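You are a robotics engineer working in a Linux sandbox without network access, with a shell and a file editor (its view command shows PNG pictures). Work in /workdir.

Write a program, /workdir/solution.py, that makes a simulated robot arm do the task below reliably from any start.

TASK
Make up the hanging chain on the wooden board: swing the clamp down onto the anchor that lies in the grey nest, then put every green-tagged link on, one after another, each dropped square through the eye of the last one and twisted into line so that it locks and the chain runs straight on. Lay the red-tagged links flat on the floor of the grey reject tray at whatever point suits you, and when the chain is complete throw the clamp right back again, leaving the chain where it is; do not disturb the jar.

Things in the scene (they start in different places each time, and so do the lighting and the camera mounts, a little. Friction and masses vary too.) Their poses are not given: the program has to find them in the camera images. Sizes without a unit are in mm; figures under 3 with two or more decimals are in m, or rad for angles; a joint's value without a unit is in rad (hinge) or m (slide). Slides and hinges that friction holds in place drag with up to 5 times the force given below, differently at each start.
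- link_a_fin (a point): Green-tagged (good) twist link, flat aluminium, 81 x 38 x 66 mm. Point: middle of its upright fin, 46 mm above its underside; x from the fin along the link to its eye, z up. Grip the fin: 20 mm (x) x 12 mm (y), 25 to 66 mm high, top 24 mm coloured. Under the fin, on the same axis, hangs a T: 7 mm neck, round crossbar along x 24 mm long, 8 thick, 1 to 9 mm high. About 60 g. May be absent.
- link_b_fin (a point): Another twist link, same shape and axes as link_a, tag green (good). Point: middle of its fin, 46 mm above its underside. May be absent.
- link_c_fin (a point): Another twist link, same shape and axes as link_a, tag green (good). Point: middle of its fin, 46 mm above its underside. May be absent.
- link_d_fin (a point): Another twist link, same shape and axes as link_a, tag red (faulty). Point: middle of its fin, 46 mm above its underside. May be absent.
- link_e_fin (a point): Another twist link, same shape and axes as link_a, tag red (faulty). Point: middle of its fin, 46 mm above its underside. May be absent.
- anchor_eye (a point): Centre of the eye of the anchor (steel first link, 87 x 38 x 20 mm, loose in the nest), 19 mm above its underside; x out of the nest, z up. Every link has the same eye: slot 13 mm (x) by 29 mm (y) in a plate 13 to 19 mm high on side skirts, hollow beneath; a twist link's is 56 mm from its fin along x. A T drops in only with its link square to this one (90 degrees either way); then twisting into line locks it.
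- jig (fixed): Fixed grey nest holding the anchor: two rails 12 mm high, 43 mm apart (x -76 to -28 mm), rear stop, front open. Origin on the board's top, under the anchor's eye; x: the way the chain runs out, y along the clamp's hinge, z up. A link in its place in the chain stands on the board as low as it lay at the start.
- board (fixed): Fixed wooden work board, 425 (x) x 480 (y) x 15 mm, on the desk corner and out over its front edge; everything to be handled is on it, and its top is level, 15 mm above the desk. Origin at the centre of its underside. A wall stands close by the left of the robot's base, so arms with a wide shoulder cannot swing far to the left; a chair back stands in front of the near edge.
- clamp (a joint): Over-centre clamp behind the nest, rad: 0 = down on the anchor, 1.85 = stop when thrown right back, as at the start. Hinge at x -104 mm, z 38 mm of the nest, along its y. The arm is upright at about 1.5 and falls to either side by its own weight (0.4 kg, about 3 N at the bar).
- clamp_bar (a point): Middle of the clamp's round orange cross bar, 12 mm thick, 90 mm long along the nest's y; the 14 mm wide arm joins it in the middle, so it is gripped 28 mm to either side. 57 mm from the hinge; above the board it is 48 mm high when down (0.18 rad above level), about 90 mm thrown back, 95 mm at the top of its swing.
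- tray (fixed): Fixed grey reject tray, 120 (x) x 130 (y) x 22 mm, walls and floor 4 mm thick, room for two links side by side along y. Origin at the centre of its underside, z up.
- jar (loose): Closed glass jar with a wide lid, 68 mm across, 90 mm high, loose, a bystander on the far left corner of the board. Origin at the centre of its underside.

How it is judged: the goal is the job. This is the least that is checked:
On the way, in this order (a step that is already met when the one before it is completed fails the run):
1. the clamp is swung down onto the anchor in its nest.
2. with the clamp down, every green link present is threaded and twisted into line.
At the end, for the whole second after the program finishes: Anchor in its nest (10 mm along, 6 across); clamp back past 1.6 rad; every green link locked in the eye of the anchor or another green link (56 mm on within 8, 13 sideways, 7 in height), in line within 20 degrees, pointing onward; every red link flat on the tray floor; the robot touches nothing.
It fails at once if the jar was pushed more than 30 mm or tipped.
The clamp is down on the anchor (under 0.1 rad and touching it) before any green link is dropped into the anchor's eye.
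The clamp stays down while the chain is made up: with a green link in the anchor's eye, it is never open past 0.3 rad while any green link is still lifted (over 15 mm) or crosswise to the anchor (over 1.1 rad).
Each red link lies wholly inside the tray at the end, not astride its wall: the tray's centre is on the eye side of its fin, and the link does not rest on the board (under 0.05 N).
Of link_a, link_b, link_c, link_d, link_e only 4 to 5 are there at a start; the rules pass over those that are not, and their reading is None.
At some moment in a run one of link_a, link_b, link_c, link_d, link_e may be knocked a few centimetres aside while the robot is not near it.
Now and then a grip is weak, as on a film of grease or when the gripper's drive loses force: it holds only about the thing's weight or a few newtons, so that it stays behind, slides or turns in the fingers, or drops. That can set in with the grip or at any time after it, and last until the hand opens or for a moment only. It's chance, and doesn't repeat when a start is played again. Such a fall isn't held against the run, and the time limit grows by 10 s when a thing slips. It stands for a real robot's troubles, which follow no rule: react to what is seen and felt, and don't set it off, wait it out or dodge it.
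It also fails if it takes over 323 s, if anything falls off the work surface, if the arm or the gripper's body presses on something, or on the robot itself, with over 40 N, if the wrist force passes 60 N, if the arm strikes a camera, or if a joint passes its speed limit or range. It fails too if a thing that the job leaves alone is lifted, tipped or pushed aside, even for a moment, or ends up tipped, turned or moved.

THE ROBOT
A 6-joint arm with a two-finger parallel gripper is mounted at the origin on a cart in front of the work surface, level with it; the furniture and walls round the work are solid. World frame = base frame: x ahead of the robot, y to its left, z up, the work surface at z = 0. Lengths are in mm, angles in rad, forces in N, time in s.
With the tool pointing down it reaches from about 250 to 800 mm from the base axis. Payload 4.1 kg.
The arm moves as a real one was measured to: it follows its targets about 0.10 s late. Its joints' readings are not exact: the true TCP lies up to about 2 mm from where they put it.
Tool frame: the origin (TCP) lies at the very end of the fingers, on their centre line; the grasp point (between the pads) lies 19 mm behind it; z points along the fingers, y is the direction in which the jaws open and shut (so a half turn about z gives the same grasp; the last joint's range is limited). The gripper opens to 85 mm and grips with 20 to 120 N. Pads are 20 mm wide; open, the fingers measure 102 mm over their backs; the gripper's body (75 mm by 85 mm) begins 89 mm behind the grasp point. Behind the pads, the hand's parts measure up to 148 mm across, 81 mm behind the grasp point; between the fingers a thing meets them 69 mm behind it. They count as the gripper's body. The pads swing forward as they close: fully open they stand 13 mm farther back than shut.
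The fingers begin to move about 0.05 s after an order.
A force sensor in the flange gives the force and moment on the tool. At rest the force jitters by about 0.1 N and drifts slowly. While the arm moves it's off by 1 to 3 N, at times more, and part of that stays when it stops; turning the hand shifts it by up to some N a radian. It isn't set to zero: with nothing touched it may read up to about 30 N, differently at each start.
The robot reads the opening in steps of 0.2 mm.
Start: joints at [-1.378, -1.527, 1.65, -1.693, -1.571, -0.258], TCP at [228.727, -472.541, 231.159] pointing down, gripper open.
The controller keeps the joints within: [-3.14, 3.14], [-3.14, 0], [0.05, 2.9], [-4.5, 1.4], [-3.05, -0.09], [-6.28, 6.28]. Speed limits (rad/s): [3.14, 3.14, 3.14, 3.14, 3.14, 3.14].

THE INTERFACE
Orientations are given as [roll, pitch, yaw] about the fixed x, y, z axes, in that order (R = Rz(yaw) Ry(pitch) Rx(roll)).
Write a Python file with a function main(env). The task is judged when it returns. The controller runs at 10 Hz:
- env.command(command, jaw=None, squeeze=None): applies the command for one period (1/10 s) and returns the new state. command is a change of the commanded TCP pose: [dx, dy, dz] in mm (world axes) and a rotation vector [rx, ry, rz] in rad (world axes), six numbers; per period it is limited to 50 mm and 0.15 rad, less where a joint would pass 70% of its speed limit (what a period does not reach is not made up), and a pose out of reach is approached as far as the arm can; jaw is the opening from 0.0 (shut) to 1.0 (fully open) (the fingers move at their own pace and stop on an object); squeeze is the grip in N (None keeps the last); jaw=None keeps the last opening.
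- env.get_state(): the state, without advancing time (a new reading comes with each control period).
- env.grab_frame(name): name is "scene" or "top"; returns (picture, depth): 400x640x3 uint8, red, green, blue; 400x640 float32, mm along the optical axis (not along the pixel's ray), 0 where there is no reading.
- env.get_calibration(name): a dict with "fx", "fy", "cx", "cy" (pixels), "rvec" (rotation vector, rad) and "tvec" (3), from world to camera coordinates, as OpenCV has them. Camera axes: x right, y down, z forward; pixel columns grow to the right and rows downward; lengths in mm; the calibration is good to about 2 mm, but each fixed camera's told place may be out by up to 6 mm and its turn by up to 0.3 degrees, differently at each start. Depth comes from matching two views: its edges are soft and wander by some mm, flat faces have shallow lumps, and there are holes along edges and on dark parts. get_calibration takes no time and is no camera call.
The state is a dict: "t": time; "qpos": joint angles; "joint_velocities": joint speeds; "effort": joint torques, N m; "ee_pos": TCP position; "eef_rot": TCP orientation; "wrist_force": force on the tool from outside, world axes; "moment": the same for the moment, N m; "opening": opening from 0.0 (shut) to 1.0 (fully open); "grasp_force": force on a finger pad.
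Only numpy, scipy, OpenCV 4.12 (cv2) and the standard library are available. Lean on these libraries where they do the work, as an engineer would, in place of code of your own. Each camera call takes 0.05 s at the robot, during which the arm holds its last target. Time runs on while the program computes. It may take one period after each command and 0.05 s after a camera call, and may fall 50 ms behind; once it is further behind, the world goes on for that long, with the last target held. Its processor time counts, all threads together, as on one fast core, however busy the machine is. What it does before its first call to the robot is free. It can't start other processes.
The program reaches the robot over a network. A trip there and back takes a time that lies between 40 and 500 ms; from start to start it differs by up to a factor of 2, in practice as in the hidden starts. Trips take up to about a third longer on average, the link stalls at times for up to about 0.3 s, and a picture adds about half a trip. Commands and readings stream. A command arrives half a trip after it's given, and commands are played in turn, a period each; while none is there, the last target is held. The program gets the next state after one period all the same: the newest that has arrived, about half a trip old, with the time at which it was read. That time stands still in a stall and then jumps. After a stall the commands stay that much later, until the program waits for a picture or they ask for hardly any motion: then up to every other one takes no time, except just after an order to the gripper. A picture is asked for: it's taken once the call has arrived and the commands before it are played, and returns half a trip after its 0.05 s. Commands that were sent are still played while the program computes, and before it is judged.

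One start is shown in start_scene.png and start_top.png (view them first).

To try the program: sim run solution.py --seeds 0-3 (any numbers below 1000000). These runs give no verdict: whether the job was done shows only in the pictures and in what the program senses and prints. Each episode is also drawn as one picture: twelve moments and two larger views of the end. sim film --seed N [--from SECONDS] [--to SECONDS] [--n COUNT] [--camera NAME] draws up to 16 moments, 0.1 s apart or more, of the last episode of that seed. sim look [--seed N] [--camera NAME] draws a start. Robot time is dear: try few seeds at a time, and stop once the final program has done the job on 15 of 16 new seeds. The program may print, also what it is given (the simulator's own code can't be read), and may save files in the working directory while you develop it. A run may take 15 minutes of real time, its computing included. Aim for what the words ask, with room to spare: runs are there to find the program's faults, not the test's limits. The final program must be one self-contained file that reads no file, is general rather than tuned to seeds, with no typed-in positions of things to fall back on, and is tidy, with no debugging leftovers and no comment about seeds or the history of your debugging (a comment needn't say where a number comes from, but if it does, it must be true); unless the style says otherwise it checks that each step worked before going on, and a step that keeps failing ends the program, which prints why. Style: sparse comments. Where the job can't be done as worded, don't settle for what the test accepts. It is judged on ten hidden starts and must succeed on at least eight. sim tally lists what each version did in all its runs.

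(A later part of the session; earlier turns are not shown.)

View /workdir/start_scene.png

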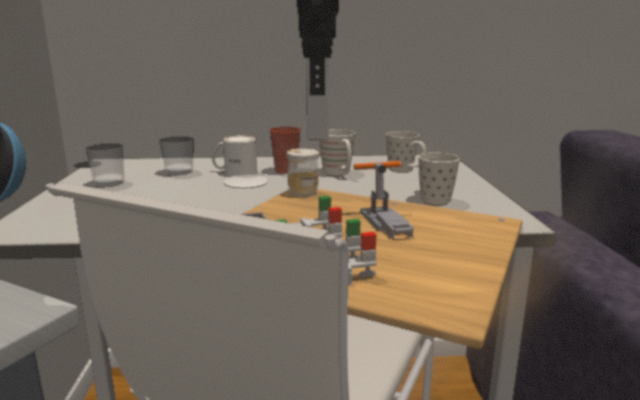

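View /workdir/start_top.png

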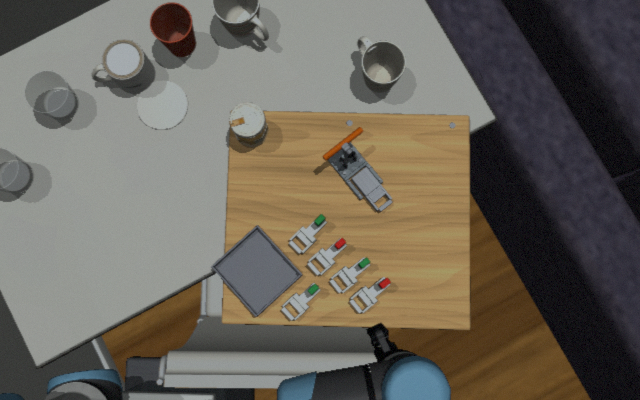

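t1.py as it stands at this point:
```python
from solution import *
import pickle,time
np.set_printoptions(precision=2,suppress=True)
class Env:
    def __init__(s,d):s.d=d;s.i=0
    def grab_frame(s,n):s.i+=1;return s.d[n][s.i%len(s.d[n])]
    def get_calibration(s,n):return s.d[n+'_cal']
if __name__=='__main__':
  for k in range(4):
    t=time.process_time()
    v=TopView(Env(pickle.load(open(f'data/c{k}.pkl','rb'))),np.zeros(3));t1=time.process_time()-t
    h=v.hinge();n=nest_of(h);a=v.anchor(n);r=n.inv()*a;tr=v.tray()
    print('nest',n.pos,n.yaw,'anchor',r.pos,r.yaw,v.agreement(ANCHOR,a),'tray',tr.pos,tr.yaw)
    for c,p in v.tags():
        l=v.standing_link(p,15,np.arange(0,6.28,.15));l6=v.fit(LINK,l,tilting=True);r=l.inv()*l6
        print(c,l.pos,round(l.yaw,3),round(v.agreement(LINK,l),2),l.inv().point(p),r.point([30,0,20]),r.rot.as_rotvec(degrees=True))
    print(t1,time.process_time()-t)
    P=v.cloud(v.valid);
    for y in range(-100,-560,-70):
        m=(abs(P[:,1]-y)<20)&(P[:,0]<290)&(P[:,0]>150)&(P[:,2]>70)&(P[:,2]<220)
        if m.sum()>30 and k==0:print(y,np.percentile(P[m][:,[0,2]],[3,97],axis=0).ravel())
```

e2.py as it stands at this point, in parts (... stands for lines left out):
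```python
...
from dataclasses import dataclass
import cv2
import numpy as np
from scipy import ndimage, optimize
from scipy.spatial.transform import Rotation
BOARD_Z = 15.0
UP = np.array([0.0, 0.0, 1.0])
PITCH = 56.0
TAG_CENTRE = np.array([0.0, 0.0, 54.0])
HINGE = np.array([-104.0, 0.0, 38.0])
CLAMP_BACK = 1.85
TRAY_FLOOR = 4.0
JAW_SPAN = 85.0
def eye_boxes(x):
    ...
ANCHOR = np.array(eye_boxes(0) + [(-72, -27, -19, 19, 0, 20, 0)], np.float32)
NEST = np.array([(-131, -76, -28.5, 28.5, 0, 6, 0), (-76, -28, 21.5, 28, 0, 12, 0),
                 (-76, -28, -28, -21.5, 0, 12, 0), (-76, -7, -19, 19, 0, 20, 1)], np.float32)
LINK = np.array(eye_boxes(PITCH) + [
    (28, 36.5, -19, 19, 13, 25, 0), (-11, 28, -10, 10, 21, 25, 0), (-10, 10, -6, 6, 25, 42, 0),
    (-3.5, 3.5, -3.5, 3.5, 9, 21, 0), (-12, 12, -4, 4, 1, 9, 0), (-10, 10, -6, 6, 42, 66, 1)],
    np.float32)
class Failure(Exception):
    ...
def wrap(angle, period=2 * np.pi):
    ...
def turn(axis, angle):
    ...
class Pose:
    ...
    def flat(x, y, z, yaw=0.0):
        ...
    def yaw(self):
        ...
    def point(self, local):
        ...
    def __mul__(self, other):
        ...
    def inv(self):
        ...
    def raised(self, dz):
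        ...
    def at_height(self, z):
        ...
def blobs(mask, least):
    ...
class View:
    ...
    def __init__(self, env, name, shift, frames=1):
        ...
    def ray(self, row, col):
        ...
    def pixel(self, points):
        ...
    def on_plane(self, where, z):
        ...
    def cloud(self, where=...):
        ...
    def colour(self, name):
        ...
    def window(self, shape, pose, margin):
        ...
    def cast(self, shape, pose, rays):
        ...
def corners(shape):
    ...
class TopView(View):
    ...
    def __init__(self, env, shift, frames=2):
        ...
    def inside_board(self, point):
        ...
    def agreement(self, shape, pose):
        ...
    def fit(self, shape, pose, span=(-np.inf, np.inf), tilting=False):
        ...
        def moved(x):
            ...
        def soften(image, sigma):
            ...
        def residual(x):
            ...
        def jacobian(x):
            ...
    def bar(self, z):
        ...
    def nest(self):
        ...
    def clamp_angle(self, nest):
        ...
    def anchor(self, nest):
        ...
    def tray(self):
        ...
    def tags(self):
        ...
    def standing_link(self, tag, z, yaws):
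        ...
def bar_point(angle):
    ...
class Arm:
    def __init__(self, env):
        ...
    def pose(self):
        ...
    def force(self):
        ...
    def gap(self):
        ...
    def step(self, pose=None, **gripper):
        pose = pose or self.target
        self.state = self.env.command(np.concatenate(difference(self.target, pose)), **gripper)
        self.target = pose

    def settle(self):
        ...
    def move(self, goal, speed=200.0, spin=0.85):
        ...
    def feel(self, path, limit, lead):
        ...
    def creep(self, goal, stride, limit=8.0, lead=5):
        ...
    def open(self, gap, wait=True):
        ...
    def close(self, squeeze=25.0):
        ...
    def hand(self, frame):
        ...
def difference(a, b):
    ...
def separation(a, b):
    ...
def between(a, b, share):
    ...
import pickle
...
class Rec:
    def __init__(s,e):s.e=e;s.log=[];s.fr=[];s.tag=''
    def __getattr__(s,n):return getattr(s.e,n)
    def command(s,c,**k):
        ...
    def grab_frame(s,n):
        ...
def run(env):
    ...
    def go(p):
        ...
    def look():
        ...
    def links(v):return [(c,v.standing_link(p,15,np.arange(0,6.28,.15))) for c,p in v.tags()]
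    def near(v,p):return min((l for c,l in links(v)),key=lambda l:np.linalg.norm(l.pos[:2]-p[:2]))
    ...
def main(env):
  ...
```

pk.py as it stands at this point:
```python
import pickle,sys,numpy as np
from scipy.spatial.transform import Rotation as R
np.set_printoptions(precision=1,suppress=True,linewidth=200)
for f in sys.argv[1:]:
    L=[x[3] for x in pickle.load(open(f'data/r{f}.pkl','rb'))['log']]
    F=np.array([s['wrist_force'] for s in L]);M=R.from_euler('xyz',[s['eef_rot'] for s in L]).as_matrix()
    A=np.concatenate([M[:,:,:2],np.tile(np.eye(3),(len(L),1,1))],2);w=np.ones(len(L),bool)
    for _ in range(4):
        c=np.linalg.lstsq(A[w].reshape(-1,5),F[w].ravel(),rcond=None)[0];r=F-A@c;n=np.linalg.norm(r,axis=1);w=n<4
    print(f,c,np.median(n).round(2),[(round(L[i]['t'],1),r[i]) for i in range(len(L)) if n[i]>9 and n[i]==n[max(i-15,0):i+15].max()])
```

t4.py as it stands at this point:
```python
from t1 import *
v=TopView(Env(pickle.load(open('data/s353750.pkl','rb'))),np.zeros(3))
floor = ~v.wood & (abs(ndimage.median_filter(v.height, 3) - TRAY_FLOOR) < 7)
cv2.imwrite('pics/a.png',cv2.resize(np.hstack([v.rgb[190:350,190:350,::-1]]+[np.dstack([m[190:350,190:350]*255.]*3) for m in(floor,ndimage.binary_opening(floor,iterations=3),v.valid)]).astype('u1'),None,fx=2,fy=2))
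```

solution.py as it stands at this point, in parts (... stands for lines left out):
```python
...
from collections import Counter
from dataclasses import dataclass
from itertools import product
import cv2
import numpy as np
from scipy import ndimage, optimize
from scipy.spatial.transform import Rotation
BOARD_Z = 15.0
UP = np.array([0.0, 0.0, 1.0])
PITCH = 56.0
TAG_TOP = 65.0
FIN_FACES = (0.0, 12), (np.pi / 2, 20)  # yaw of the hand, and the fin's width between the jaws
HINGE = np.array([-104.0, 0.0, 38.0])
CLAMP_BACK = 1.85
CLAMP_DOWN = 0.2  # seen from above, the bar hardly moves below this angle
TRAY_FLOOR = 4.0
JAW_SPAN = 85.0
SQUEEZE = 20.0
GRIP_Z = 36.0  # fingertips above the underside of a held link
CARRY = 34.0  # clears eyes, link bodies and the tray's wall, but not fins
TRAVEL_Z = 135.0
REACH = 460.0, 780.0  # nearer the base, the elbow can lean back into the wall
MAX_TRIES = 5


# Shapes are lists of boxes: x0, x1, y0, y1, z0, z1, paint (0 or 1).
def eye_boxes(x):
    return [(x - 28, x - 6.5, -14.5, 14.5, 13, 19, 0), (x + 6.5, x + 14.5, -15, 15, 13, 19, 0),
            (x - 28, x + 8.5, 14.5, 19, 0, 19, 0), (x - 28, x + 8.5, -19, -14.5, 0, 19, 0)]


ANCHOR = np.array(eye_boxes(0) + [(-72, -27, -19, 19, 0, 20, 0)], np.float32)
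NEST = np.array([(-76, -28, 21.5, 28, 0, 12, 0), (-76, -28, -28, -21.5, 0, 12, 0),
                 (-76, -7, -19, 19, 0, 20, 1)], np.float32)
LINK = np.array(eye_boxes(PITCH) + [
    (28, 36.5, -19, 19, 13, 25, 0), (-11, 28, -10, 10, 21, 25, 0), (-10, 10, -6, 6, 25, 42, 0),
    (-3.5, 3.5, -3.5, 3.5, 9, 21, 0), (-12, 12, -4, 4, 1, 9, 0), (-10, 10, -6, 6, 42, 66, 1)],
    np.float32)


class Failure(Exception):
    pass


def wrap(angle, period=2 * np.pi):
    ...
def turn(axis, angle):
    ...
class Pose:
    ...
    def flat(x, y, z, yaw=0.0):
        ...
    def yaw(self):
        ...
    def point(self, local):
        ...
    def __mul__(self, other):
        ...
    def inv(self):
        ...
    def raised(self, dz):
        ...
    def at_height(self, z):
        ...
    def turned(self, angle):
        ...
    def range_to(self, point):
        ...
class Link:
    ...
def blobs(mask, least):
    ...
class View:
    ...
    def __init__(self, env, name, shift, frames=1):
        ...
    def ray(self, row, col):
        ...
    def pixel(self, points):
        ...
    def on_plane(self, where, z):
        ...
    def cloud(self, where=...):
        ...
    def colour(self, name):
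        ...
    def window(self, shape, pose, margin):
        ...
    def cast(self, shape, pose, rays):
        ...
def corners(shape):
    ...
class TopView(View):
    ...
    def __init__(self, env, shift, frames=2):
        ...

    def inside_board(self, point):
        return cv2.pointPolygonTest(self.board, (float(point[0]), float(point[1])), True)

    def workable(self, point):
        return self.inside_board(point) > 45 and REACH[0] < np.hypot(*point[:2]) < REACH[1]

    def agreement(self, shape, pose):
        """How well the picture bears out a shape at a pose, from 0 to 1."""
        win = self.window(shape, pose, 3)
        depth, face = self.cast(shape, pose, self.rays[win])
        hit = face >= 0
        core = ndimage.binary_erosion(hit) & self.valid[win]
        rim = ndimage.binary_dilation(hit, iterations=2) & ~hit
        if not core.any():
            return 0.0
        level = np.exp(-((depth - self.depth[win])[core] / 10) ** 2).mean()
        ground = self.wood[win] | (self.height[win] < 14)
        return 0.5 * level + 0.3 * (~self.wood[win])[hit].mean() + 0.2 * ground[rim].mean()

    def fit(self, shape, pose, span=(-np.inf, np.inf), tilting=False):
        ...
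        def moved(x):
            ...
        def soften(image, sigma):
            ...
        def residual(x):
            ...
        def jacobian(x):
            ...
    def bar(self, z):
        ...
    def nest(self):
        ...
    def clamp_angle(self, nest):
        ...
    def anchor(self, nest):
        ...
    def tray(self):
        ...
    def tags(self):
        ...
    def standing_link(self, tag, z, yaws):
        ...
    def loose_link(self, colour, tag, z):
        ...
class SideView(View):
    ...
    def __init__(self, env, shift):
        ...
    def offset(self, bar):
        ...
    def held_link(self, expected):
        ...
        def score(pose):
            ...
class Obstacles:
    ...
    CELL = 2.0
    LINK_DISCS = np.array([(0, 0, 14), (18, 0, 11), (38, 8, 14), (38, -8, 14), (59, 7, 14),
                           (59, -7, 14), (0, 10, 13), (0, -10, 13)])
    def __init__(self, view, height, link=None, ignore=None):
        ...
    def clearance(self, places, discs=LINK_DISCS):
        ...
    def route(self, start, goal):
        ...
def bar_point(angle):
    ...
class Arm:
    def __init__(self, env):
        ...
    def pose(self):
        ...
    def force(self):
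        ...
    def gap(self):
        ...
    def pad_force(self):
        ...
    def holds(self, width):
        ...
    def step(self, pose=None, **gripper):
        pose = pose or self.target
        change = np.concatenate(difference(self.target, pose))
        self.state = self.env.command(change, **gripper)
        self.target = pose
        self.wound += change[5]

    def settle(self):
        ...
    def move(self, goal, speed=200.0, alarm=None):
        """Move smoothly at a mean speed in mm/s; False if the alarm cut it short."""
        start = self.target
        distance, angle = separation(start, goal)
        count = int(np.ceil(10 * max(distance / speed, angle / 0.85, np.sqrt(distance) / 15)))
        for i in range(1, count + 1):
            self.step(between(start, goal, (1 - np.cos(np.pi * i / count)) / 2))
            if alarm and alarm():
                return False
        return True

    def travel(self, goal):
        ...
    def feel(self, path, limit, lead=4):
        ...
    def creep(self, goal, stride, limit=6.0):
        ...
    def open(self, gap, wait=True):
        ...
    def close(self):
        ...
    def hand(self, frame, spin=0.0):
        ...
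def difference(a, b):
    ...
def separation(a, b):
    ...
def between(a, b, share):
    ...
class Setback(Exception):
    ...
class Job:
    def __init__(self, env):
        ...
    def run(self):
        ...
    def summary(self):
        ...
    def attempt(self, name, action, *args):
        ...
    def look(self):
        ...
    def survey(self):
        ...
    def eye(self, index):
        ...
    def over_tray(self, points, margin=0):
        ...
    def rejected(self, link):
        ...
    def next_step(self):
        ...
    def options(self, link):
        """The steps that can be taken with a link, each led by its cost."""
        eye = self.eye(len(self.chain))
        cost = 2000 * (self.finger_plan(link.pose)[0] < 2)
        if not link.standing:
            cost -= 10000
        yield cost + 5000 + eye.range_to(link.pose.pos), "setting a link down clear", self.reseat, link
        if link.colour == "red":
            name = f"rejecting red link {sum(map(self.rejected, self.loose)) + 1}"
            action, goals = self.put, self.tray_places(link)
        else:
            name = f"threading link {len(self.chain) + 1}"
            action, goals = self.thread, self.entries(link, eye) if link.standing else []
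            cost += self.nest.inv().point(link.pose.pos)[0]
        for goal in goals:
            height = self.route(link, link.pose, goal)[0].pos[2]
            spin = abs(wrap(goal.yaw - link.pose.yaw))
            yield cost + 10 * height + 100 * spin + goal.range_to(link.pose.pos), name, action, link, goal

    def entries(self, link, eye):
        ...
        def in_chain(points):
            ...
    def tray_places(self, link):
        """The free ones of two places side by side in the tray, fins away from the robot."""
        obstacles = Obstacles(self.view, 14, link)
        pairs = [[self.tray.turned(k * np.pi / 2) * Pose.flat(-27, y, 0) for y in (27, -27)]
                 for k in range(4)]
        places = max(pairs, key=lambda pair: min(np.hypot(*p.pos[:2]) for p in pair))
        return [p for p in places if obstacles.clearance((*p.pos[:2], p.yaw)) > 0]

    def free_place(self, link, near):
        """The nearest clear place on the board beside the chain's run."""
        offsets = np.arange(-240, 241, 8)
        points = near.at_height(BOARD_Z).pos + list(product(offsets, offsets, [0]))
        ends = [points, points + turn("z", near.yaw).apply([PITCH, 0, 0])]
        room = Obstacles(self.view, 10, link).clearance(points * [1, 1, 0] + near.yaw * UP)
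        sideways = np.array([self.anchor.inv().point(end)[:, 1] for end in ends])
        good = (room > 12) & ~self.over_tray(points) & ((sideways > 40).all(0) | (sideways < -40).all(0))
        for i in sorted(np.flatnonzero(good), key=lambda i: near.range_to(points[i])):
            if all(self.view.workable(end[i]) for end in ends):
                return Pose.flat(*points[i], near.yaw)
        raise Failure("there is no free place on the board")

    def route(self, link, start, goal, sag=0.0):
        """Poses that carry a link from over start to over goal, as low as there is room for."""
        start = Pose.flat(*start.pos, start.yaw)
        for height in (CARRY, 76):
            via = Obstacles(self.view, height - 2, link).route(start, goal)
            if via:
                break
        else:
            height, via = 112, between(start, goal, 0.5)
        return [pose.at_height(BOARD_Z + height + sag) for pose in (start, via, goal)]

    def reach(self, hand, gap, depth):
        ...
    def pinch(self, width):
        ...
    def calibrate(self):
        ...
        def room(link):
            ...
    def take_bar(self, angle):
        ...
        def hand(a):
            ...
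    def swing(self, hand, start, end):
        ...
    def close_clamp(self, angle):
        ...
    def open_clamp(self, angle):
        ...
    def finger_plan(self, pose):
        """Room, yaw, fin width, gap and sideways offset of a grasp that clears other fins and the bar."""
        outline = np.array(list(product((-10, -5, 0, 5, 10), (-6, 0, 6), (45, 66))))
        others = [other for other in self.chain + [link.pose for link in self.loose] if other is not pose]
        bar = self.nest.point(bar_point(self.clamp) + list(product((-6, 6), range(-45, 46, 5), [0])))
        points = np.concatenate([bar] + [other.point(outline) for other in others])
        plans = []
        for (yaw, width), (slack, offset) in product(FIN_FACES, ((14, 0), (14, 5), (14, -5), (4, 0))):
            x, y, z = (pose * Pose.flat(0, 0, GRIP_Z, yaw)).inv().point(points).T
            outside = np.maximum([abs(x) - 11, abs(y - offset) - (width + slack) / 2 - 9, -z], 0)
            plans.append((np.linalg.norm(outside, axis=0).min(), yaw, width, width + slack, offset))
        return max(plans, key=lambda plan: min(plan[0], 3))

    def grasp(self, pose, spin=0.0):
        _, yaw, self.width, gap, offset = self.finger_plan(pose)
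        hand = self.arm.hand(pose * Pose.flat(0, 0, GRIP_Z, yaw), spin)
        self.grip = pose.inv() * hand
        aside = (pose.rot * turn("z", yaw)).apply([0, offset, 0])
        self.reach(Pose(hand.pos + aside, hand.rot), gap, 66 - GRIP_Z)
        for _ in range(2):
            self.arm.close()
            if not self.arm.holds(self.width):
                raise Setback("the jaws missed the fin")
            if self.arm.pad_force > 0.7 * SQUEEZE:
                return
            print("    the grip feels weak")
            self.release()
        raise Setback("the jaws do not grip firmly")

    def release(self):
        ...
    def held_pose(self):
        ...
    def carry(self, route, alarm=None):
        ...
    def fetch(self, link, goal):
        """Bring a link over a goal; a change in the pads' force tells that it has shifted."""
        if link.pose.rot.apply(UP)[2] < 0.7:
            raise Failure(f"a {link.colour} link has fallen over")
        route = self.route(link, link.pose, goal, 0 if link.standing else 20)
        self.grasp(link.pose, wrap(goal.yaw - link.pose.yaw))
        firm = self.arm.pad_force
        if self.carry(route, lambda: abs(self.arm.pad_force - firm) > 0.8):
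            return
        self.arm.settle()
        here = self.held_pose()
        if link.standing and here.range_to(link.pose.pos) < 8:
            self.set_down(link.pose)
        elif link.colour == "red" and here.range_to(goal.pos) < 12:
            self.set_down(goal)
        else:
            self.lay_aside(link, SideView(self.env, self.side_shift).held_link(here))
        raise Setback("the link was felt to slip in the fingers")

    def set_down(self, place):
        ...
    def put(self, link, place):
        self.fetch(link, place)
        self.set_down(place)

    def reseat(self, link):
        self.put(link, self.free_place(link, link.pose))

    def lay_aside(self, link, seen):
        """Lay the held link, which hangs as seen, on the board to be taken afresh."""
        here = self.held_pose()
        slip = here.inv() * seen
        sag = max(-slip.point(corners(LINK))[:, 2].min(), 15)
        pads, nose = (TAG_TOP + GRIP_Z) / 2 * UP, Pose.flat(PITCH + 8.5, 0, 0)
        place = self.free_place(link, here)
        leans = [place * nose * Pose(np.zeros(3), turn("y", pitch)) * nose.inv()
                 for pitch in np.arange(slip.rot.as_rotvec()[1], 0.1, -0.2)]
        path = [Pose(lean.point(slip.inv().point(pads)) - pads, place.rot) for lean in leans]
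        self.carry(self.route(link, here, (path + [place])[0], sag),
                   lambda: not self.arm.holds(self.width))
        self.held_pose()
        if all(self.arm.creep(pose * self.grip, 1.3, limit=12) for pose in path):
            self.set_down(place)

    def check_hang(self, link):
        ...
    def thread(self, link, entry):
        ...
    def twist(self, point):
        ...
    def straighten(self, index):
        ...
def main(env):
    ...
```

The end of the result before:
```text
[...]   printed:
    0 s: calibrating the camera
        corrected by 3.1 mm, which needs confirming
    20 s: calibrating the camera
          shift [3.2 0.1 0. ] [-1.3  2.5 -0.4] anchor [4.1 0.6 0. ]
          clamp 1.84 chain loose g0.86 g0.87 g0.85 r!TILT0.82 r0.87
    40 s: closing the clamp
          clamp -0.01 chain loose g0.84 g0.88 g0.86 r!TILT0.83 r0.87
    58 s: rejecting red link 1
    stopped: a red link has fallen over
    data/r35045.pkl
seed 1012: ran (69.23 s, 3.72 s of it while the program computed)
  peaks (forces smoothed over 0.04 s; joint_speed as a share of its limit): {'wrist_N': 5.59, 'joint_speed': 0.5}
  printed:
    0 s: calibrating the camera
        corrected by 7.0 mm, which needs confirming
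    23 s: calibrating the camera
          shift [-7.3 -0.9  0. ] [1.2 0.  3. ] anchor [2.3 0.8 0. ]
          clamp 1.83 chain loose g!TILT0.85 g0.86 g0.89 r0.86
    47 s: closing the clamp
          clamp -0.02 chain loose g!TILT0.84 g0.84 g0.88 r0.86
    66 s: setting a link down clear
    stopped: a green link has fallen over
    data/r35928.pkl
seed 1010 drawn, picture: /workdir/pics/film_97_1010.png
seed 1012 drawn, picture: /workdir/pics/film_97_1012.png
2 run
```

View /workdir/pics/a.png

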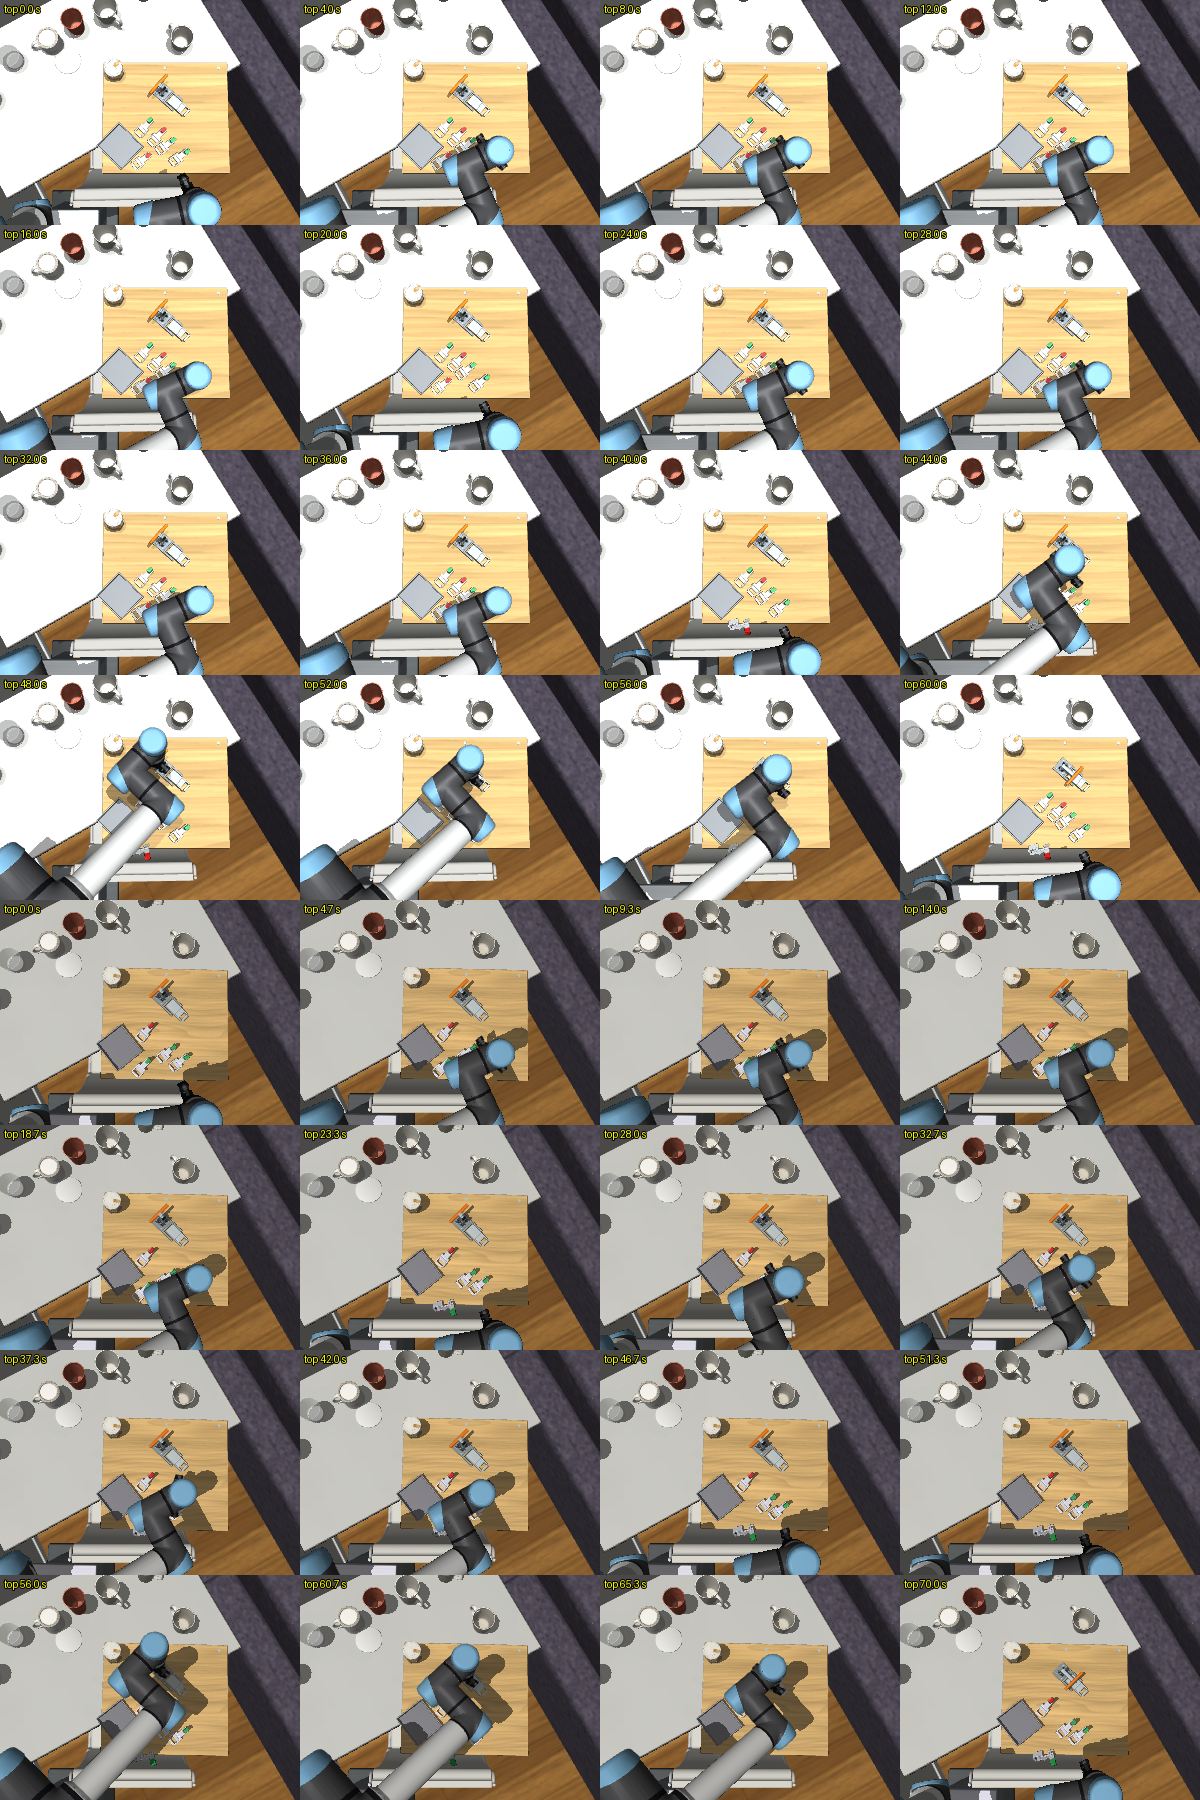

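```bash
cd /workdir; cp solution.py v1.py; python3 - <<'E'
s=open('solution.py').read()
def R(a,b):
    global s
    assert s.count(a)==1,a
    s=s.replace(a,b)
R('''    np.float32)


class Failure''','''    np.float32)
HAND = np.array([(-14, 14, -40, 40, -75, -45, 0), (-20, 20, -74, 74, -150, -75, 0),
                 (-42, 42, -45, 45, -330, -108, 0)], np.float32)


class Failure''')
R("MAX_TRIES = 5\n","MAX_LEAN = 0.85\nMAX_TRIES = 5\n")
R('''    def agreement(self''','''    def hand_room(self, hand):
        """Room round the hand behind its pads; what is over 200 mm high is the parked arm."""
        tall = ndimage.binary_opening((self.height > 20) & (self.height < 200), np.ones((2, 2)))
        points = hand.inv().point(self.cloud(tall))[:, None]
        return np.linalg.norm(points - np.clip(points, HAND[:, 0:6:2], HAND[:, 1:6:2]), axis=2).min()

    def agreement(self''')
R('''        change = np.concatenate(difference(self.target, pose))
        self.state = self.env.command(change, **gripper)
        self.target = pose
        self.wound += change[5]
''','''        self.state = self.env.command(np.concatenate(difference(self.target, pose)), **gripper)
        self.wound += wrap(pose.yaw - self.target.yaw)
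        self.target = pose
''')
R('''        distance, angle = separation(start, goal)
        count = int(np.ceil(10''','''        shift, spin = difference(start, goal)
        distance, angle = np.linalg.norm([shift, spin * [2.5, 2.5, 1]], axis=1)
        count = int(np.ceil(10''')
R('''        cost = 2000 * (self.finger_plan(link.pose)[0] < 2)
        if not link.standing:
            cost -= 10000
''','''        cramped = self.finger_plan(link.pose)[0] < 2
        cost = 2000 * cramped + 10000 * link.standing
        upright = link.pose.rot.apply(UP)[2]
        if upright < 0.8 or (upright < 0.98 and cramped):
            yield 0, "standing a fallen link up", self.stand_up, link
            return
''')
R('''        if link.pose.rot.apply(UP)[2] < 0.7:
            raise Failure(f"a {link.colour} link has fallen over")
''','')
R('''            x, y, z = (pose * Pose.flat(0, 0, GRIP_Z, yaw)).inv().point(points).T
''','''            frame = pose * Pose.flat(0, 0, GRIP_Z, yaw)
            x, y, z = frame.inv().point(points).T
''')
R('''            plans.append((np.linalg.norm(outside, axis=0).min(), yaw, width, width + slack, offset))
        return max(plans, key=lambda plan: min(plan[0], 3))
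''','''            room = min(np.linalg.norm(outside, axis=0).min(), self.view.hand_room(self.arm.hand(frame)))
            plans.append((room, yaw, width, width + slack, offset))
            if room > 3:
                break
        return max(plans, key=lambda plan: plan[0])
''')
R("of a grasp that clears other fins and the bar.","of a grasp that clears all else.")
R('''        self.reach(Pose(hand.pos + aside, hand.rot), gap, 66 - GRIP_Z)
''','''        self.reach(Pose(hand.pos + aside, hand.rot), gap, 66 - GRIP_Z)
        self.take_hold()

    def take_hold(self):
''')
R("def free_place(self, link, near):","def free_place(self, link, near, suits=lambda place: True):")
R('''            if all(self.view.workable(end[i]) for end in ends):
                return Pose.flat(*points[i], near.yaw)
''','''            place = Pose.flat(*points[i], near.yaw)
            if all(self.view.workable(end[i]) for end in ends) and suits(place):
                return place
''')
R('''    def lay_aside(self''','''    def stand_up(self, link):
        """Take a link that has rolled over by the ends of its fin, and roll it back with the hand."""
        roll, pitch, _ = link.pose.rot.as_euler("xyz")
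        sense = np.sign(roll)
        for skew in np.arange(max(abs(roll) - MAX_LEAN, 0), MAX_LEAN + 0.4, 0.05):
            pads = link.pose * Pose(48 * UP, turn("x", -sense * skew))
            hand = self.arm.hand(pads * Pose.flat(0, 0, -4, np.pi / 2))
            if abs(pitch) < 0.6 and self.view.hand_room(hand) > 8:
                break
        else:
            raise Failure(f"a {link.colour} link has fallen so that the hand cannot right it")
        hand = hand.at_height(max(hand.pos[2], BOARD_Z + 12))
        self.grip, self.width = link.pose.inv() * hand, FIN_FACES[1][1]
        # What roll the hand cannot undo, the link's own weight does once it is let go.
        rest = max(skew - MAX_LEAN, 0)
        landing = Pose(19 * np.sin(rest) * UP, turn("x", sense * rest)) * self.grip
        goal = self.free_place(link, link.pose, lambda p: self.view.hand_room(p * landing) > 8) * landing
        self.arm.travel((hand * Pose.flat(0, 0, -30)).raised(110))
        self.reach(hand, self.width + 14, 22)
        self.take_hold()
        firm, high = self.arm.pad_force, BOARD_Z + 120
        if not self.arm.move(hand.at_height(high), 30, lambda: self.arm.pad_force < firm - 5):
            self.arm.creep(hand, 1.0)
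            raise Setback("the link was felt to slip in the fingers")
        self.arm.move(goal.at_height(high), 60)
        self.held_pose()
        self.arm.creep(goal, 1.4, limit=4)
        self.release()

    def lay_aside(self''')
open('solution.py','w').write(s)
E
cat > t6.py <<'E'
from t1 import *
import sys
T=[]
for f in sys.argv[1:]:
    d=pickle.load(open(f'data/r{f}.pkl','rb'));F=[x for x in d['fr'] if x[1]=='top'];j=None
    for _,n,fr,st in(F[0],F[-1]):
        e=Env(dict(top=[(fr[0],fr[1].astype('f4'))],top_cal=d['top_cal']));e.get_state=lambda:st
        v=TopView(e,d['shift'])
        if not j:j=Job(e);j.nest=v.nest();j.tray=v.tray();j.anchor=v.anchor(j.nest)
    j.view=v;j.survey();s=j.next_step();l=s[2];print(s[0],l.pose.pos,l.pose.rot.as_euler('xyz'),[(t,round(v.inside_board(t))) for c,t in v.tags()])
    def tr(g):
        L=sys._getframe(1).f_locals;print('skew',L['skew'],L['hand'].pos,L['goal'].pos,v.hand_room(L['hand']));raise Setback
    j.arm.travel=tr
    try:s[1](l)
    except (Setback,Failure) as x:print(repr(x))
    c=v.pixel(l.pose.point([30,0,20])).astype(int)-40
    im=cv2.resize(fr[0][c[0]:c[0]+80,c[1]:c[1]+80,::-1],None,fx=6,fy=6,interpolation=cv2.INTER_CUBIC);g=(np.indices((480,480))+.5)/6-.5
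    cv2.drawContours(im,cv2.findContours((v.cast(LINK,l.pose,v.ray(g[0]+c[0],g[1]+c[1]))[1]>=0).astype('u1'),1,2)[0],-1,(255,0,0));T.append(im)
cv2.imwrite('pics/a.png',np.hstack(T))
E
python3 t6.py 35045 35928 && { cat solution.py dbg.py > dev.py; sim run dev.py --seeds 1010,1012; }
```

View /workdir/pics/a.png

```text
standing a fallen link up [ 299.57 -338.55   15.76] [-0.88  0.23  1.83] [(array([ 361.53, -483.7 ,   80.  ]), 75), (array([ 478.91, -351.56,   80.  ]), 178), (array([ 405.68, -433.89,   80.  ]), 119), (array([ 259.11, -341.28,   61.33]), -28), (array([ 442.98, -399.6 ,   80.  ]), 156)]
Failure('a red link has fallen so that the hand cannot right it')
standing a fallen link up [ 302.4  -356.25   13.65] [-0.99  0.22  1.95] [(array([ 259.25, -365.89,   52.64]), -29), (array([ 376.49, -482.84,   80.  ]), 89), (array([ 403.81, -437.92,   80.  ]), 116), (array([ 481.15, -355.4 ,   80.  ]), 183)]
Failure('a green link has fallen so that the hand cannot right it')
seed 1010: ran (61.29 s, 5.06 s of it while the program computed)
  peaks (forces smoothed over 0.04 s; joint_speed as a share of its limit): {'wrist_N': 3.89, 'joint_speed': 0.49}
  printed:
    0 s: calibrating the camera
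        corrected by 3.2 mm, which needs confirming
    20 s: calibrating the camera
          shift [3.2 0.1 0. ] [-1.4  2.5 -0.4] anchor [4.  0.7 0. ]
          clamp 1.84 chain loose g0.87 g0.88 g0.87 r!TILT0.82 r0.86
    40 s: closing the clamp
          clamp -0.01 chain loose g0.85 g0.87 g0.87 r!TILT0.82 r0.87
    58 s: standing a fallen link up
    stopped: a red link has fallen so that the hand cannot right it
    data/r35045.pkl
seed 1012: ran (71.48 s, 4.0 s of it while the program computed)
  peaks (forces smoothed over 0.04 s; joint_speed as a share of its limit): {'wrist_N': 5.6, 'joint_speed': 0.5}
  printed:
    0 s: calibrating the camera
        corrected by 7.4 mm, which needs confirming
    25 s: calibrating the camera
          shift [-7.3 -0.8  0. ] [0.8 0.7 2.8] anchor [2.2 0.8 0. ]
          clamp 1.84 chain loose g!TILT0.86 g0.82 g0.88 r0.87
    48 s: closing the clamp
          clamp -0.02 chain loose g!TILT0.85 g0.85 g0.88 r0.86
    68 s: standing a fallen link up
    stopped: a green link has fallen so that the hand cannot right it
    data/r35928.pkl
seed 1010 drawn, picture: /workdir/pics/film_99_1010.png
seed 1012 drawn, picture: /workdir/pics/film_99_1012.png
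2 run
```

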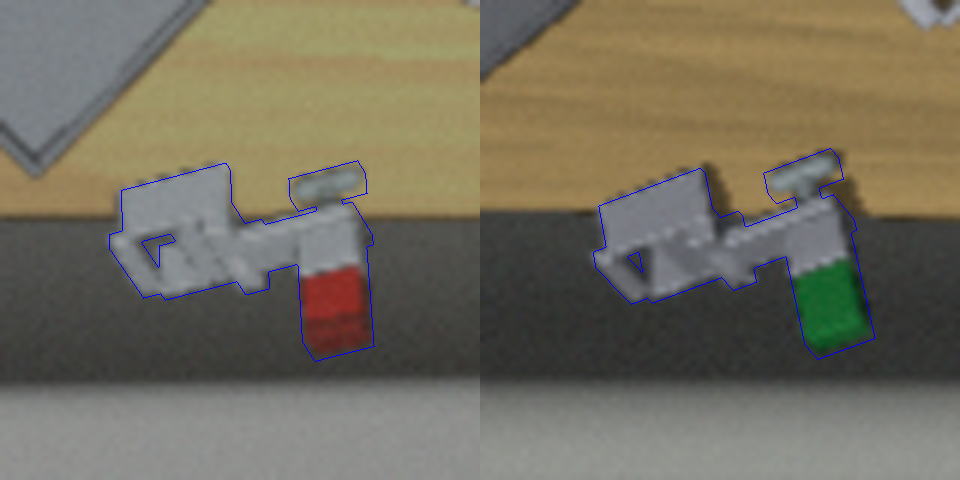

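```bash
cd /workdir; cat >> t6.py <<'E'
P=v.cloud(v.valid);P=P[(abs(P[:,1]+350)<60)&(P[:,0]<256)&(P[:,0]>150)]
print([(z,np.percentile(P[abs(P[:,2]-z)<5][:,0],[50,98]).round()) for z in range(60,175,15) if (abs(P[:,2]-z)<5).any()])
for dy in(0,-.2):
  for sk in np.arange(.9,1.6,.1):
    h=j.arm.hand(l.pose*Pose(48*UP,turn('x',sk))*Pose.flat(0,0,-4,np.pi/2+dy));print(dy,round(sk,2),round(v.hand_room(h),1),h.pos,-h.rot.apply(UP))
E
python3 t6.py 35928; python3 t6.py 35045 | tail -14
```

```text
standing a fallen link up [ 302.43 -356.12   14.9 ] [-1.    0.23  1.94] [(array([ 259.05, -365.81,   52.63]), -29), (array([ 376.32, -482.67,   80.  ]), 89), (array([ 403.07, -437.16,   80.  ]), 115), (array([ 481.17, -355.3 ,   80.  ]), 183)]
Failure('a green link has fallen so that the hand cannot right it')
[(60, array([242., 254.])), (75, array([241., 243.])), (90, array([242., 243.])), (105, array([241., 243.])), (120, array([238., 242.])), (135, array([216., 232.])), (150, array([199., 207.])), (165, array([201., 208.]))]
0 0.9 0.0 [ 263.42 -366.1    36.34] [-0.17  0.17  0.97]
0 1.0 0.0 [ 263.05 -366.25   36.32] [-0.08  0.21  0.97]
0 1.1 0.0 [ 262.67 -366.39   36.34] [0.01 0.24 0.97]
0 1.2 0.0 [ 262.3  -366.52   36.4 ] [0.11 0.28 0.96]
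0 1.3 0.0 [ 261.93 -366.64   36.5 ] [0.2  0.31 0.93]
0 1.4 1.8 [ 261.57 -366.75   36.63] [0.29 0.33 0.9 ]
0 1.5 8.0 [ 261.22 -366.84   36.8 ] [0.38 0.36 0.85]
-0.2 0.9 0.0 [ 263.42 -366.1    36.34] [-0.17  0.17  0.97]
-0.2 1.0 0.0 [ 263.05 -366.25   36.32] [-0.08  0.21  0.97]
-0.2 1.1 0.0 [ 262.67 -366.39   36.34] [0.01 0.24 0.97]
-0.2 1.2 0.0 [ 262.3  -366.52   36.4 ] [0.11 0.28 0.96]
-0.2 1.3 5.1 [ 261.93 -366.64   36.5 ] [0.2  0.31 0.93]
-0.2 1.4 11.6 [ 261.57 -366.75   36.63] [0.29 0.33 0.9 ]
-0.2 1.5 18.9 [ 261.22 -366.84   36.8 ] [0.38 0.36 0.85]
0 0.9 0.0 [ 261.84 -342.7    39.85] [-0.04  0.19  0.98]
0 1.0 0.0 [ 261.45 -342.79   39.87] [0.05 0.21 0.98]
0 1.1 0.0 [ 261.07 -342.88   39.93] [0.15 0.23 0.96]
0 1.2 2.9 [ 260.69 -342.95   40.03] [0.24 0.25 0.94]
0 1.3 10.0 [ 260.32 -343.02   40.17] [0.34 0.27 0.9 ]
0 1.4 15.4 [ 259.96 -343.07   40.34] [0.43 0.28 0.86]
0 1.5 19.6 [ 259.62 -343.12   40.54] [0.51 0.29 0.81]
-0.2 0.9 0.0 [ 261.84 -342.7    39.85] [-0.04  0.19  0.98]
-0.2 1.0 1.2 [ 261.45 -342.79   39.87] [0.05 0.21 0.98]
-0.2 1.1 8.2 [ 261.07 -342.88   39.93] [0.15 0.23 0.96]
-0.2 1.2 13.3 [ 260.69 -342.95   40.03] [0.24 0.25 0.94]
-0.2 1.3 17.4 [ 260.32 -343.02   40.17] [0.34 0.27 0.9 ]
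-0.2 1.4 21.4 [ 259.96 -343.07   40.34] [0.43 0.28 0.86]
-0.2 1.5 20.7 [ 259.62 -343.12   40.54] [0.51 0.29 0.81]
```

```bash
cd /workdir; python3 - <<'E'
s=open('solution.py').read()
def R(a,b):
    global s
    assert s.count(a)==1,a
    s=s.replace(a,b)
def B(a,b,new):
    global s
    i=s.index(a);j=s.index(b,i);s=s[:i]+new+s[j:]
R("MAX_LEAN = 0.85","MAX_LEAN = 1.05")
B("    def free_place(self","    def route(self, link",'''    def free_places(self, link, near):
        """Clear places on the board beside the chain's run, nearest first."""
        offsets = np.arange(-320, 321, 10)
        points = near.at_height(BOARD_Z).pos + list(product(offsets, offsets, [0]))
        ends = [points, points + turn("z", near.yaw).apply([PITCH, 0, 0])]
        room = Obstacles(self.view, 10, link).clearance(points * [1, 1, 0] + near.yaw * UP)
        sideways = np.array([self.anchor.inv().point(end)[:, 1] for end in ends])
        good = (room > 12) & ~self.over_tray(points) & ((sideways > 40).all(0) | (sideways < -40).all(0))
        for i in sorted(np.flatnonzero(good), key=lambda i: near.range_to(points[i])):
            if all(self.view.workable(end[i]) for end in ends):
                yield Pose.flat(*points[i], near.yaw)

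    def free_place(self, link, near):
        for place in self.free_places(link, near):
            return place
        raise Failure("there is no free place on the board")

''')
B("    def stand_up(self","        self.reach(hand, self.width + 14",'''    def can_lean(self, hand):
        """Whether a tilted hand is clear, with the wrist well out and no farther left than the tray."""
        wrist = hand.point([0, 0, -310])
        radius = np.hypot(*wrist[:2])
        swung = np.arctan2(wrist[1], wrist[0]) - np.arctan2(self.tray.pos[1], self.tray.pos[0])
        slight = wrist[2] - hand.pos[2] > 260
        well_out = max(650, np.hypot(*hand.pos[:2]) - 40) < radius < 810
        return swung < 0 and (slight or well_out) and self.view.hand_room(hand) > 5

    def righting_plan(self, link):
        """Hand poses that take a rolled link by the ends of its fin and land it on its feet."""
        roll, pitch, _ = link.pose.rot.as_euler("xyz")
        skews = np.arange(max(abs(roll) - 0.85, 0), MAX_LEAN + 0.4, 0.05) if abs(pitch) < 0.6 else []
        for skew, yaw in product(skews, (0, 0.2, -0.2)):
            pads = link.pose * Pose(48 * UP, turn("x", -np.sign(roll) * skew))
            square = self.arm.hand(pads * Pose.flat(0, 0, -4, np.pi / 2))
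            square = square.at_height(max(square.pos[2], BOARD_Z + 11))
            hand = square * Pose.flat(0, 0, 0, yaw)
            if not self.can_lean(hand):
                continue
            # What roll the hand cannot undo, the link's own weight does once it is let go.
            rest = max(skew - MAX_LEAN, 0)
            landing = Pose(19 * np.sin(rest) * UP, turn("x", np.sign(roll) * rest))
            for spin in sorted(np.linspace(-2.8, 2.8, 15), key=abs):
                for place in self.free_places(link, link.pose.turned(spin)):
                    goal = place * landing * link.pose.inv() * square
                    if self.can_lean(goal):
                        return hand, goal
            break
        raise Failure(f"a {link.colour} link has fallen so that the hand cannot right it")

    def stand_up(self, link):
        hand, goal = self.righting_plan(link)
        self.grip, self.width = link.pose.inv() * hand, FIN_FACES[1][1]
''')
R('''        self.arm.move(goal.at_height(high), 60)
''','''        self.arm.move(Pose(goal.pos, hand.rot).at_height(high), 75)
        self.arm.move(goal.at_height(high))
''')
open('solution.py','w').write(s)
t=open('t6.py').read();t=t[:t.index("P=v.cloud")].replace("'skew',L['skew'],","'goalaxis',-L['goal'].rot.apply(UP),L['goal'].point([0,0,-310]),separation(L['hand'],L['goal']),time.process_time()-t0,").replace("    try:s[1]","    t0=time.process_time()\n    try:s[1]")
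open('t6.py','w').write(t)
E
python3 t6.py 35045 35928
```

```text
standing a fallen link up [ 299.46 -338.43   14.39] [-0.9   0.19  1.82] [(array([ 361.85, -483.96,   80.  ]), 75), (array([ 479.08, -351.64,   80.  ]), 178), (array([ 405.99, -433.9 ,   80.  ]), 119), (array([ 258.97, -341.17,   58.54]), -28), (array([ 443.07, -399.53,   80.  ]), 156)]
Traceback (most recent call last):
  File "/workdir/t6.py", line 15, in <module>
    try:s[1](l)
        ~~~~^^^
  File "/workdir/solution.py", line 959, in stand_up
    self.reach(hand, self.width + 14, 22)
    ~~~~~~~~~~^^^^^^^^^^^^^^^^^^^^^^^^^^^
  File "/workdir/solution.py", line 743, in reach
    self.arm.open(gap, wait=False)
    ~~~~~~~~~~~~~^^^^^^^^^^^^^^^^^
  File "/workdir/solution.py", line 529, in open
    self.step(jaw=gap / JAW_SPAN)
    ~~~~~~~~~^^^^^^^^^^^^^^^^^^^^
  File "/workdir/solution.py", line 466, in step
    self.state = self.env.command(np.concatenate(difference(self.target, pose)), **gripper)
                 ^^^^^^^^^^^^^^^^
AttributeError: 'Env' object has no attribute 'command'
```

```bash
cd /workdir; sed -i 's/j.arm.travel=tr/j.reach=tr/; s/def tr(g)/def tr(*g)/' t6.py; OPENBLAS_NUM_THREADS=1 python3 t6.py 35045 35928 | grep -v standing
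```

```text
goalaxis [0.84 0.21 0.5 ] [ 604.72 -514.4   216.1 ] [251.96   0.92] 0.24242838899999986 [ 261.08 -342.88   39.93] [ 343.9  -579.82   61.85] 7.997858620945353
Setback()
goalaxis [0.81 0.32 0.5 ] [ 596.48 -484.62  218.72] [233.39   0.8 ] 0.2981007720000002 [ 261.76 -366.69   36.56] [ 346.04 -582.53   64.48] 7.592666085408498
Setback()
```

```bash
cd /workdir; sed -i 's/BOARD_Z + 120$/BOARD_Z + 135/' solution.py; cat solution.py dbg.py > dev.py; cat > inj3.py <<'E'
_f=Job.fetch;N=Counter()
def ff(s,l,g):
    N[0]+=1
    if N[0]>1:return _f(s,l,g)
    g=s.nest*Pose.flat(120,30,0,-np.pi/2);_f(s,l,g);sg=1 if l.colour=='red' else -1
    s.arm.move(g*Pose(22*UP,turn('x',.75*sg))*s.grip);s.arm.settle();s.arm.open(70);raise Setback('INJECTED TOPPLE')
Job.fetch=ff
E
cat dev.py inj3.py > i3.py; sim run dev.py --seeds 1010,1012; sim run i3.py --seeds 3,8
```

```text
seed 1010: ran (217.92 s, 11.47 s of it while the program computed)
  peaks (forces smoothed over 0.04 s; joint_speed as a share of its limit): {'wrist_N': 9.33, 'joint_speed': 0.49}
  printed:
    0 s: calibrating the camera
        corrected by 3.1 mm, which needs confirming
    20 s: calibrating the camera
          shift [3.1 0.1 0. ] [-1.3  2.5 -0.4] anchor [4.1 0.6 0. ]
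          clamp 1.84 chain loose g0.87 g0.89 g0.87 r!TILT0.83 r0.87
    40 s: closing the clamp
          clamp -0.01 chain loose g0.86 g0.87 g0.86 r!TILT0.81 r0.87
    57 s: standing a fallen link up
          clamp -0.01 chain loose g0.86 g0.88 g0.88 r0.88 r0.86
    89 s: rejecting red link 1
          clamp -0.02 chain loose g0.85 g0.87 g0.87 r[-27.2  27.5]0.81 r0.87
    107 s: threading link 1
          clamp -0.01 chain [0.6 0.1 0.1] loose g0.86 g0.87 r[-27.4  27.7]0.82 r0.86
    131 s: threading link 2
          clamp -0.01 chain [ 0.9 -0.1  0.1] [0.5 0.1 0.2] loose g0.85 r[-27.4  27.6]0.82 r0.88
    154 s: threading link 3
          clamp -0.01 chain [0.9 0.  0.1] [0.7 0.1 0. ] [ 0.3 -0.   0.2] loose r0.88 r[-27.2  27.6]0.82
    176 s: rejecting red link 2
          clamp -0.02 chain [0.9 0.  0.1] [0.7 0.  0. ] [ 0.3 -0.   0.3] loose r[-27.2 -26.4]0.83 r[-27.3  27.7]0.81
    196 s: throwing the clamp back
          clamp 1.85 chain [ 0.9 -0.1  0.1] [ 0.5  0.1 -0. ] [0.4 0.  0.2] loose r[-27.2 -26.4]0.83 r[-27.3  27.6]0.80
    done: 3 links in line within 0.2 degrees, 2 in the tray, clamp back at 1.85 rad
    data/r35045.pkl
seed 1012: ran (242.16 s, 9.62 s of it while the program computed)
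  peaks (forces smoothed over 0.04 s; joint_speed as a share of its limit): {'wrist_N': 13.64, 'joint_speed': 0.5}
  printed:
    0 s: calibrating the camera
        corrected by 7.4 mm, which needs confirming
    25 s: calibrating the camera
          shift [-7.3 -0.8  0. ] [1.1 0.1 2.8] anchor [2.1 0.7 0. ]
          clamp 1.84 chain loose g!TILT0.84 g0.85 g0.87 r0.86
    48 s: closing the clamp
          clamp -0.02 chain loose g!TILT0.86 g0.84 g0.88 r0.86
    67 s: standing a fallen link up
          clamp -0.02 chain loose g0.88 g0.84 g0.87 r0.87
    101 s: rejecting red link 1
          clamp -0.02 chain loose g0.89 g0.83 g0.89 r[-26.4  27.4]0.80
    121 s: threading link 1
        the link was felt to slip in the fingers
          clamp -0.02 chain loose g0.88 g0.84 g0.86 r[-26.4  27.4]0.77
    137 s: threading link 1
          clamp -0.02 chain [0.6 0.3 0.2] loose g0.88 g0.85 r[-26.5  27.5]0.79
    165 s: threading link 2
          clamp -0.02 chain [0.9 0.2 0. ] [ 0.  -0.   0.3] loose g0.90 r[-26.5  27.5]0.80
    190 s: threading link 3
          clamp -0.02 chain [ 0.7 -0.1  0.3] [ 0.2 -0.   0. ] [ 0.3 -0.1  0.3] loose r[-26.4  27.5]0.76
    216 s: throwing the clamp back
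          clamp 1.86 chain [ 0.9  0.1 -0.2] [ 0.3  0.2 -0.4] [0.  0.8 0. ] loose r[-26.4  27.4]0.79
    done: 3 links in line within 0.4 degrees, 1 in the tray, clamp back at 1.86 rad
    data/r35928.pkl
seed 1010 drawn, picture: /workdir/pics/film_101_1010.png
seed 1012 drawn, picture: /workdir/pics/film_101_1012.png
2 run
seed 3: ran (186.85 s, 7.75 s of it while the program computed)
  peaks (forces smoothed over 0.04 s; joint_speed as a share of its limit): {'wrist_N': 10.68, 'joint_speed': 0.52}
  printed:
    0 s: calibrating the camera
        corrected by 5.0 mm, which needs confirming
    22 s: calibrating the camera
          shift [-0.9  5.   0. ] [ 1.1 -2.6 -0.5] anchor [-0.3 -0.2  0. ]
          clamp 1.78 chain loose g0.88 g0.89 r0.87 r0.85
    42 s: closing the clamp
          clamp -0.03 chain loose g0.87 g0.89 r0.85 r0.87
    59 s: rejecting red link 1
        INJECTED TOPPLE
          clamp -0.03 chain loose g0.86 g0.87 r0.86 r0.86
    80 s: rejecting red link 1
          clamp -0.04 chain loose g0.87 g0.87 r0.87 r[-26.9  28.1]0.82
    98 s: threading link 1
          clamp -0.03 chain [0.2 0.  0.1] loose g0.87 r0.88 r[-26.9  28.1]0.82
    121 s: rejecting red link 2
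          clamp -0.03 chain [0.3 0.  0.1] loose g0.85 r[-26.5 -26.2]0.78 r[-26.9  28.1]0.80
    141 s: threading link 2
          clamp -0.03 chain [ 0.4 -0.   1.4] [ 0.2 -1.1  0.5] loose r[-26.4 -26.3]0.79 r[-27.1  28.1]0.80
    164 s: throwing the clamp back
          clamp 1.85 chain [ 0.6 -0.1  0.2] [-0.   0.1  0.5] loose r[-26.5 -26.2]0.83 r[-27.   27.9]0.82
    done: 2 links in line within 0.5 degrees, 2 in the tray, clamp back at 1.85 rad
    data/r33956.pkl
seed 8: ran (192.98 s, 9.07 s of it while the program computed)
  peaks (forces smoothed over 0.04 s; joint_speed as a share of its limit): {'wrist_N': 12.81, 'joint_speed': 0.58}
  printed:
    0 s: calibrating the camera
        corrected by 2.1 mm, which needs confirming
    23 s: calibrating the camera
          shift [0.4 2.3 0. ] [-1.1 -0.3 -3.3] anchor [ 4.5 -0.8  0. ]
          clamp 1.83 chain loose g0.88 g0.88 r0.88 r0.87
    43 s: closing the clamp
          clamp -0.06 chain loose g0.89 g0.88 r0.89 r0.88
    60 s: threading link 1
        INJECTED TOPPLE
          clamp -0.05 chain loose g0.89 g0.89 r0.89 r0.86
    79 s: rejecting red link 1
          clamp -0.07 chain loose g0.88 g0.88 r[-27.1  27.2]0.82 r0.88
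    97 s: threading link 1
          clamp -0.07 chain [0.  0.1 0.2] loose g0.90 r[-27.1  27.2]0.82 r0.87
    122 s: rejecting red link 2
          HIGH 91.0
          clamp -0.07 chain [-0.   0.1  0.2] loose g0.89 r[-27.1 -27.2]0.84 r[-27.1  27.2]0.84
    145 s: threading link 2
          clamp -0.07 chain [0.4 0.  0.2] [-0.4  0.   0.1] loose r[-27.1 -27.2]0.81 r[-27.1  27.2]0.82
    169 s: throwing the clamp back
          clamp 1.86 chain [ 0.4  0.  -0.1] [-0.5  0.3  0.1] loose r[-27.1 -27.2]0.84 r[-27.2  27.2]0.83
    done: 2 links in line within 0.1 degrees, 2 in the tray, clamp back at 1.86 rad
    data/r34195.pkl
seed 3 drawn, picture: /workdir/pics/film_103_3.png
seed 8 drawn, picture: /workdir/pics/film_103_8.png
2 run
```

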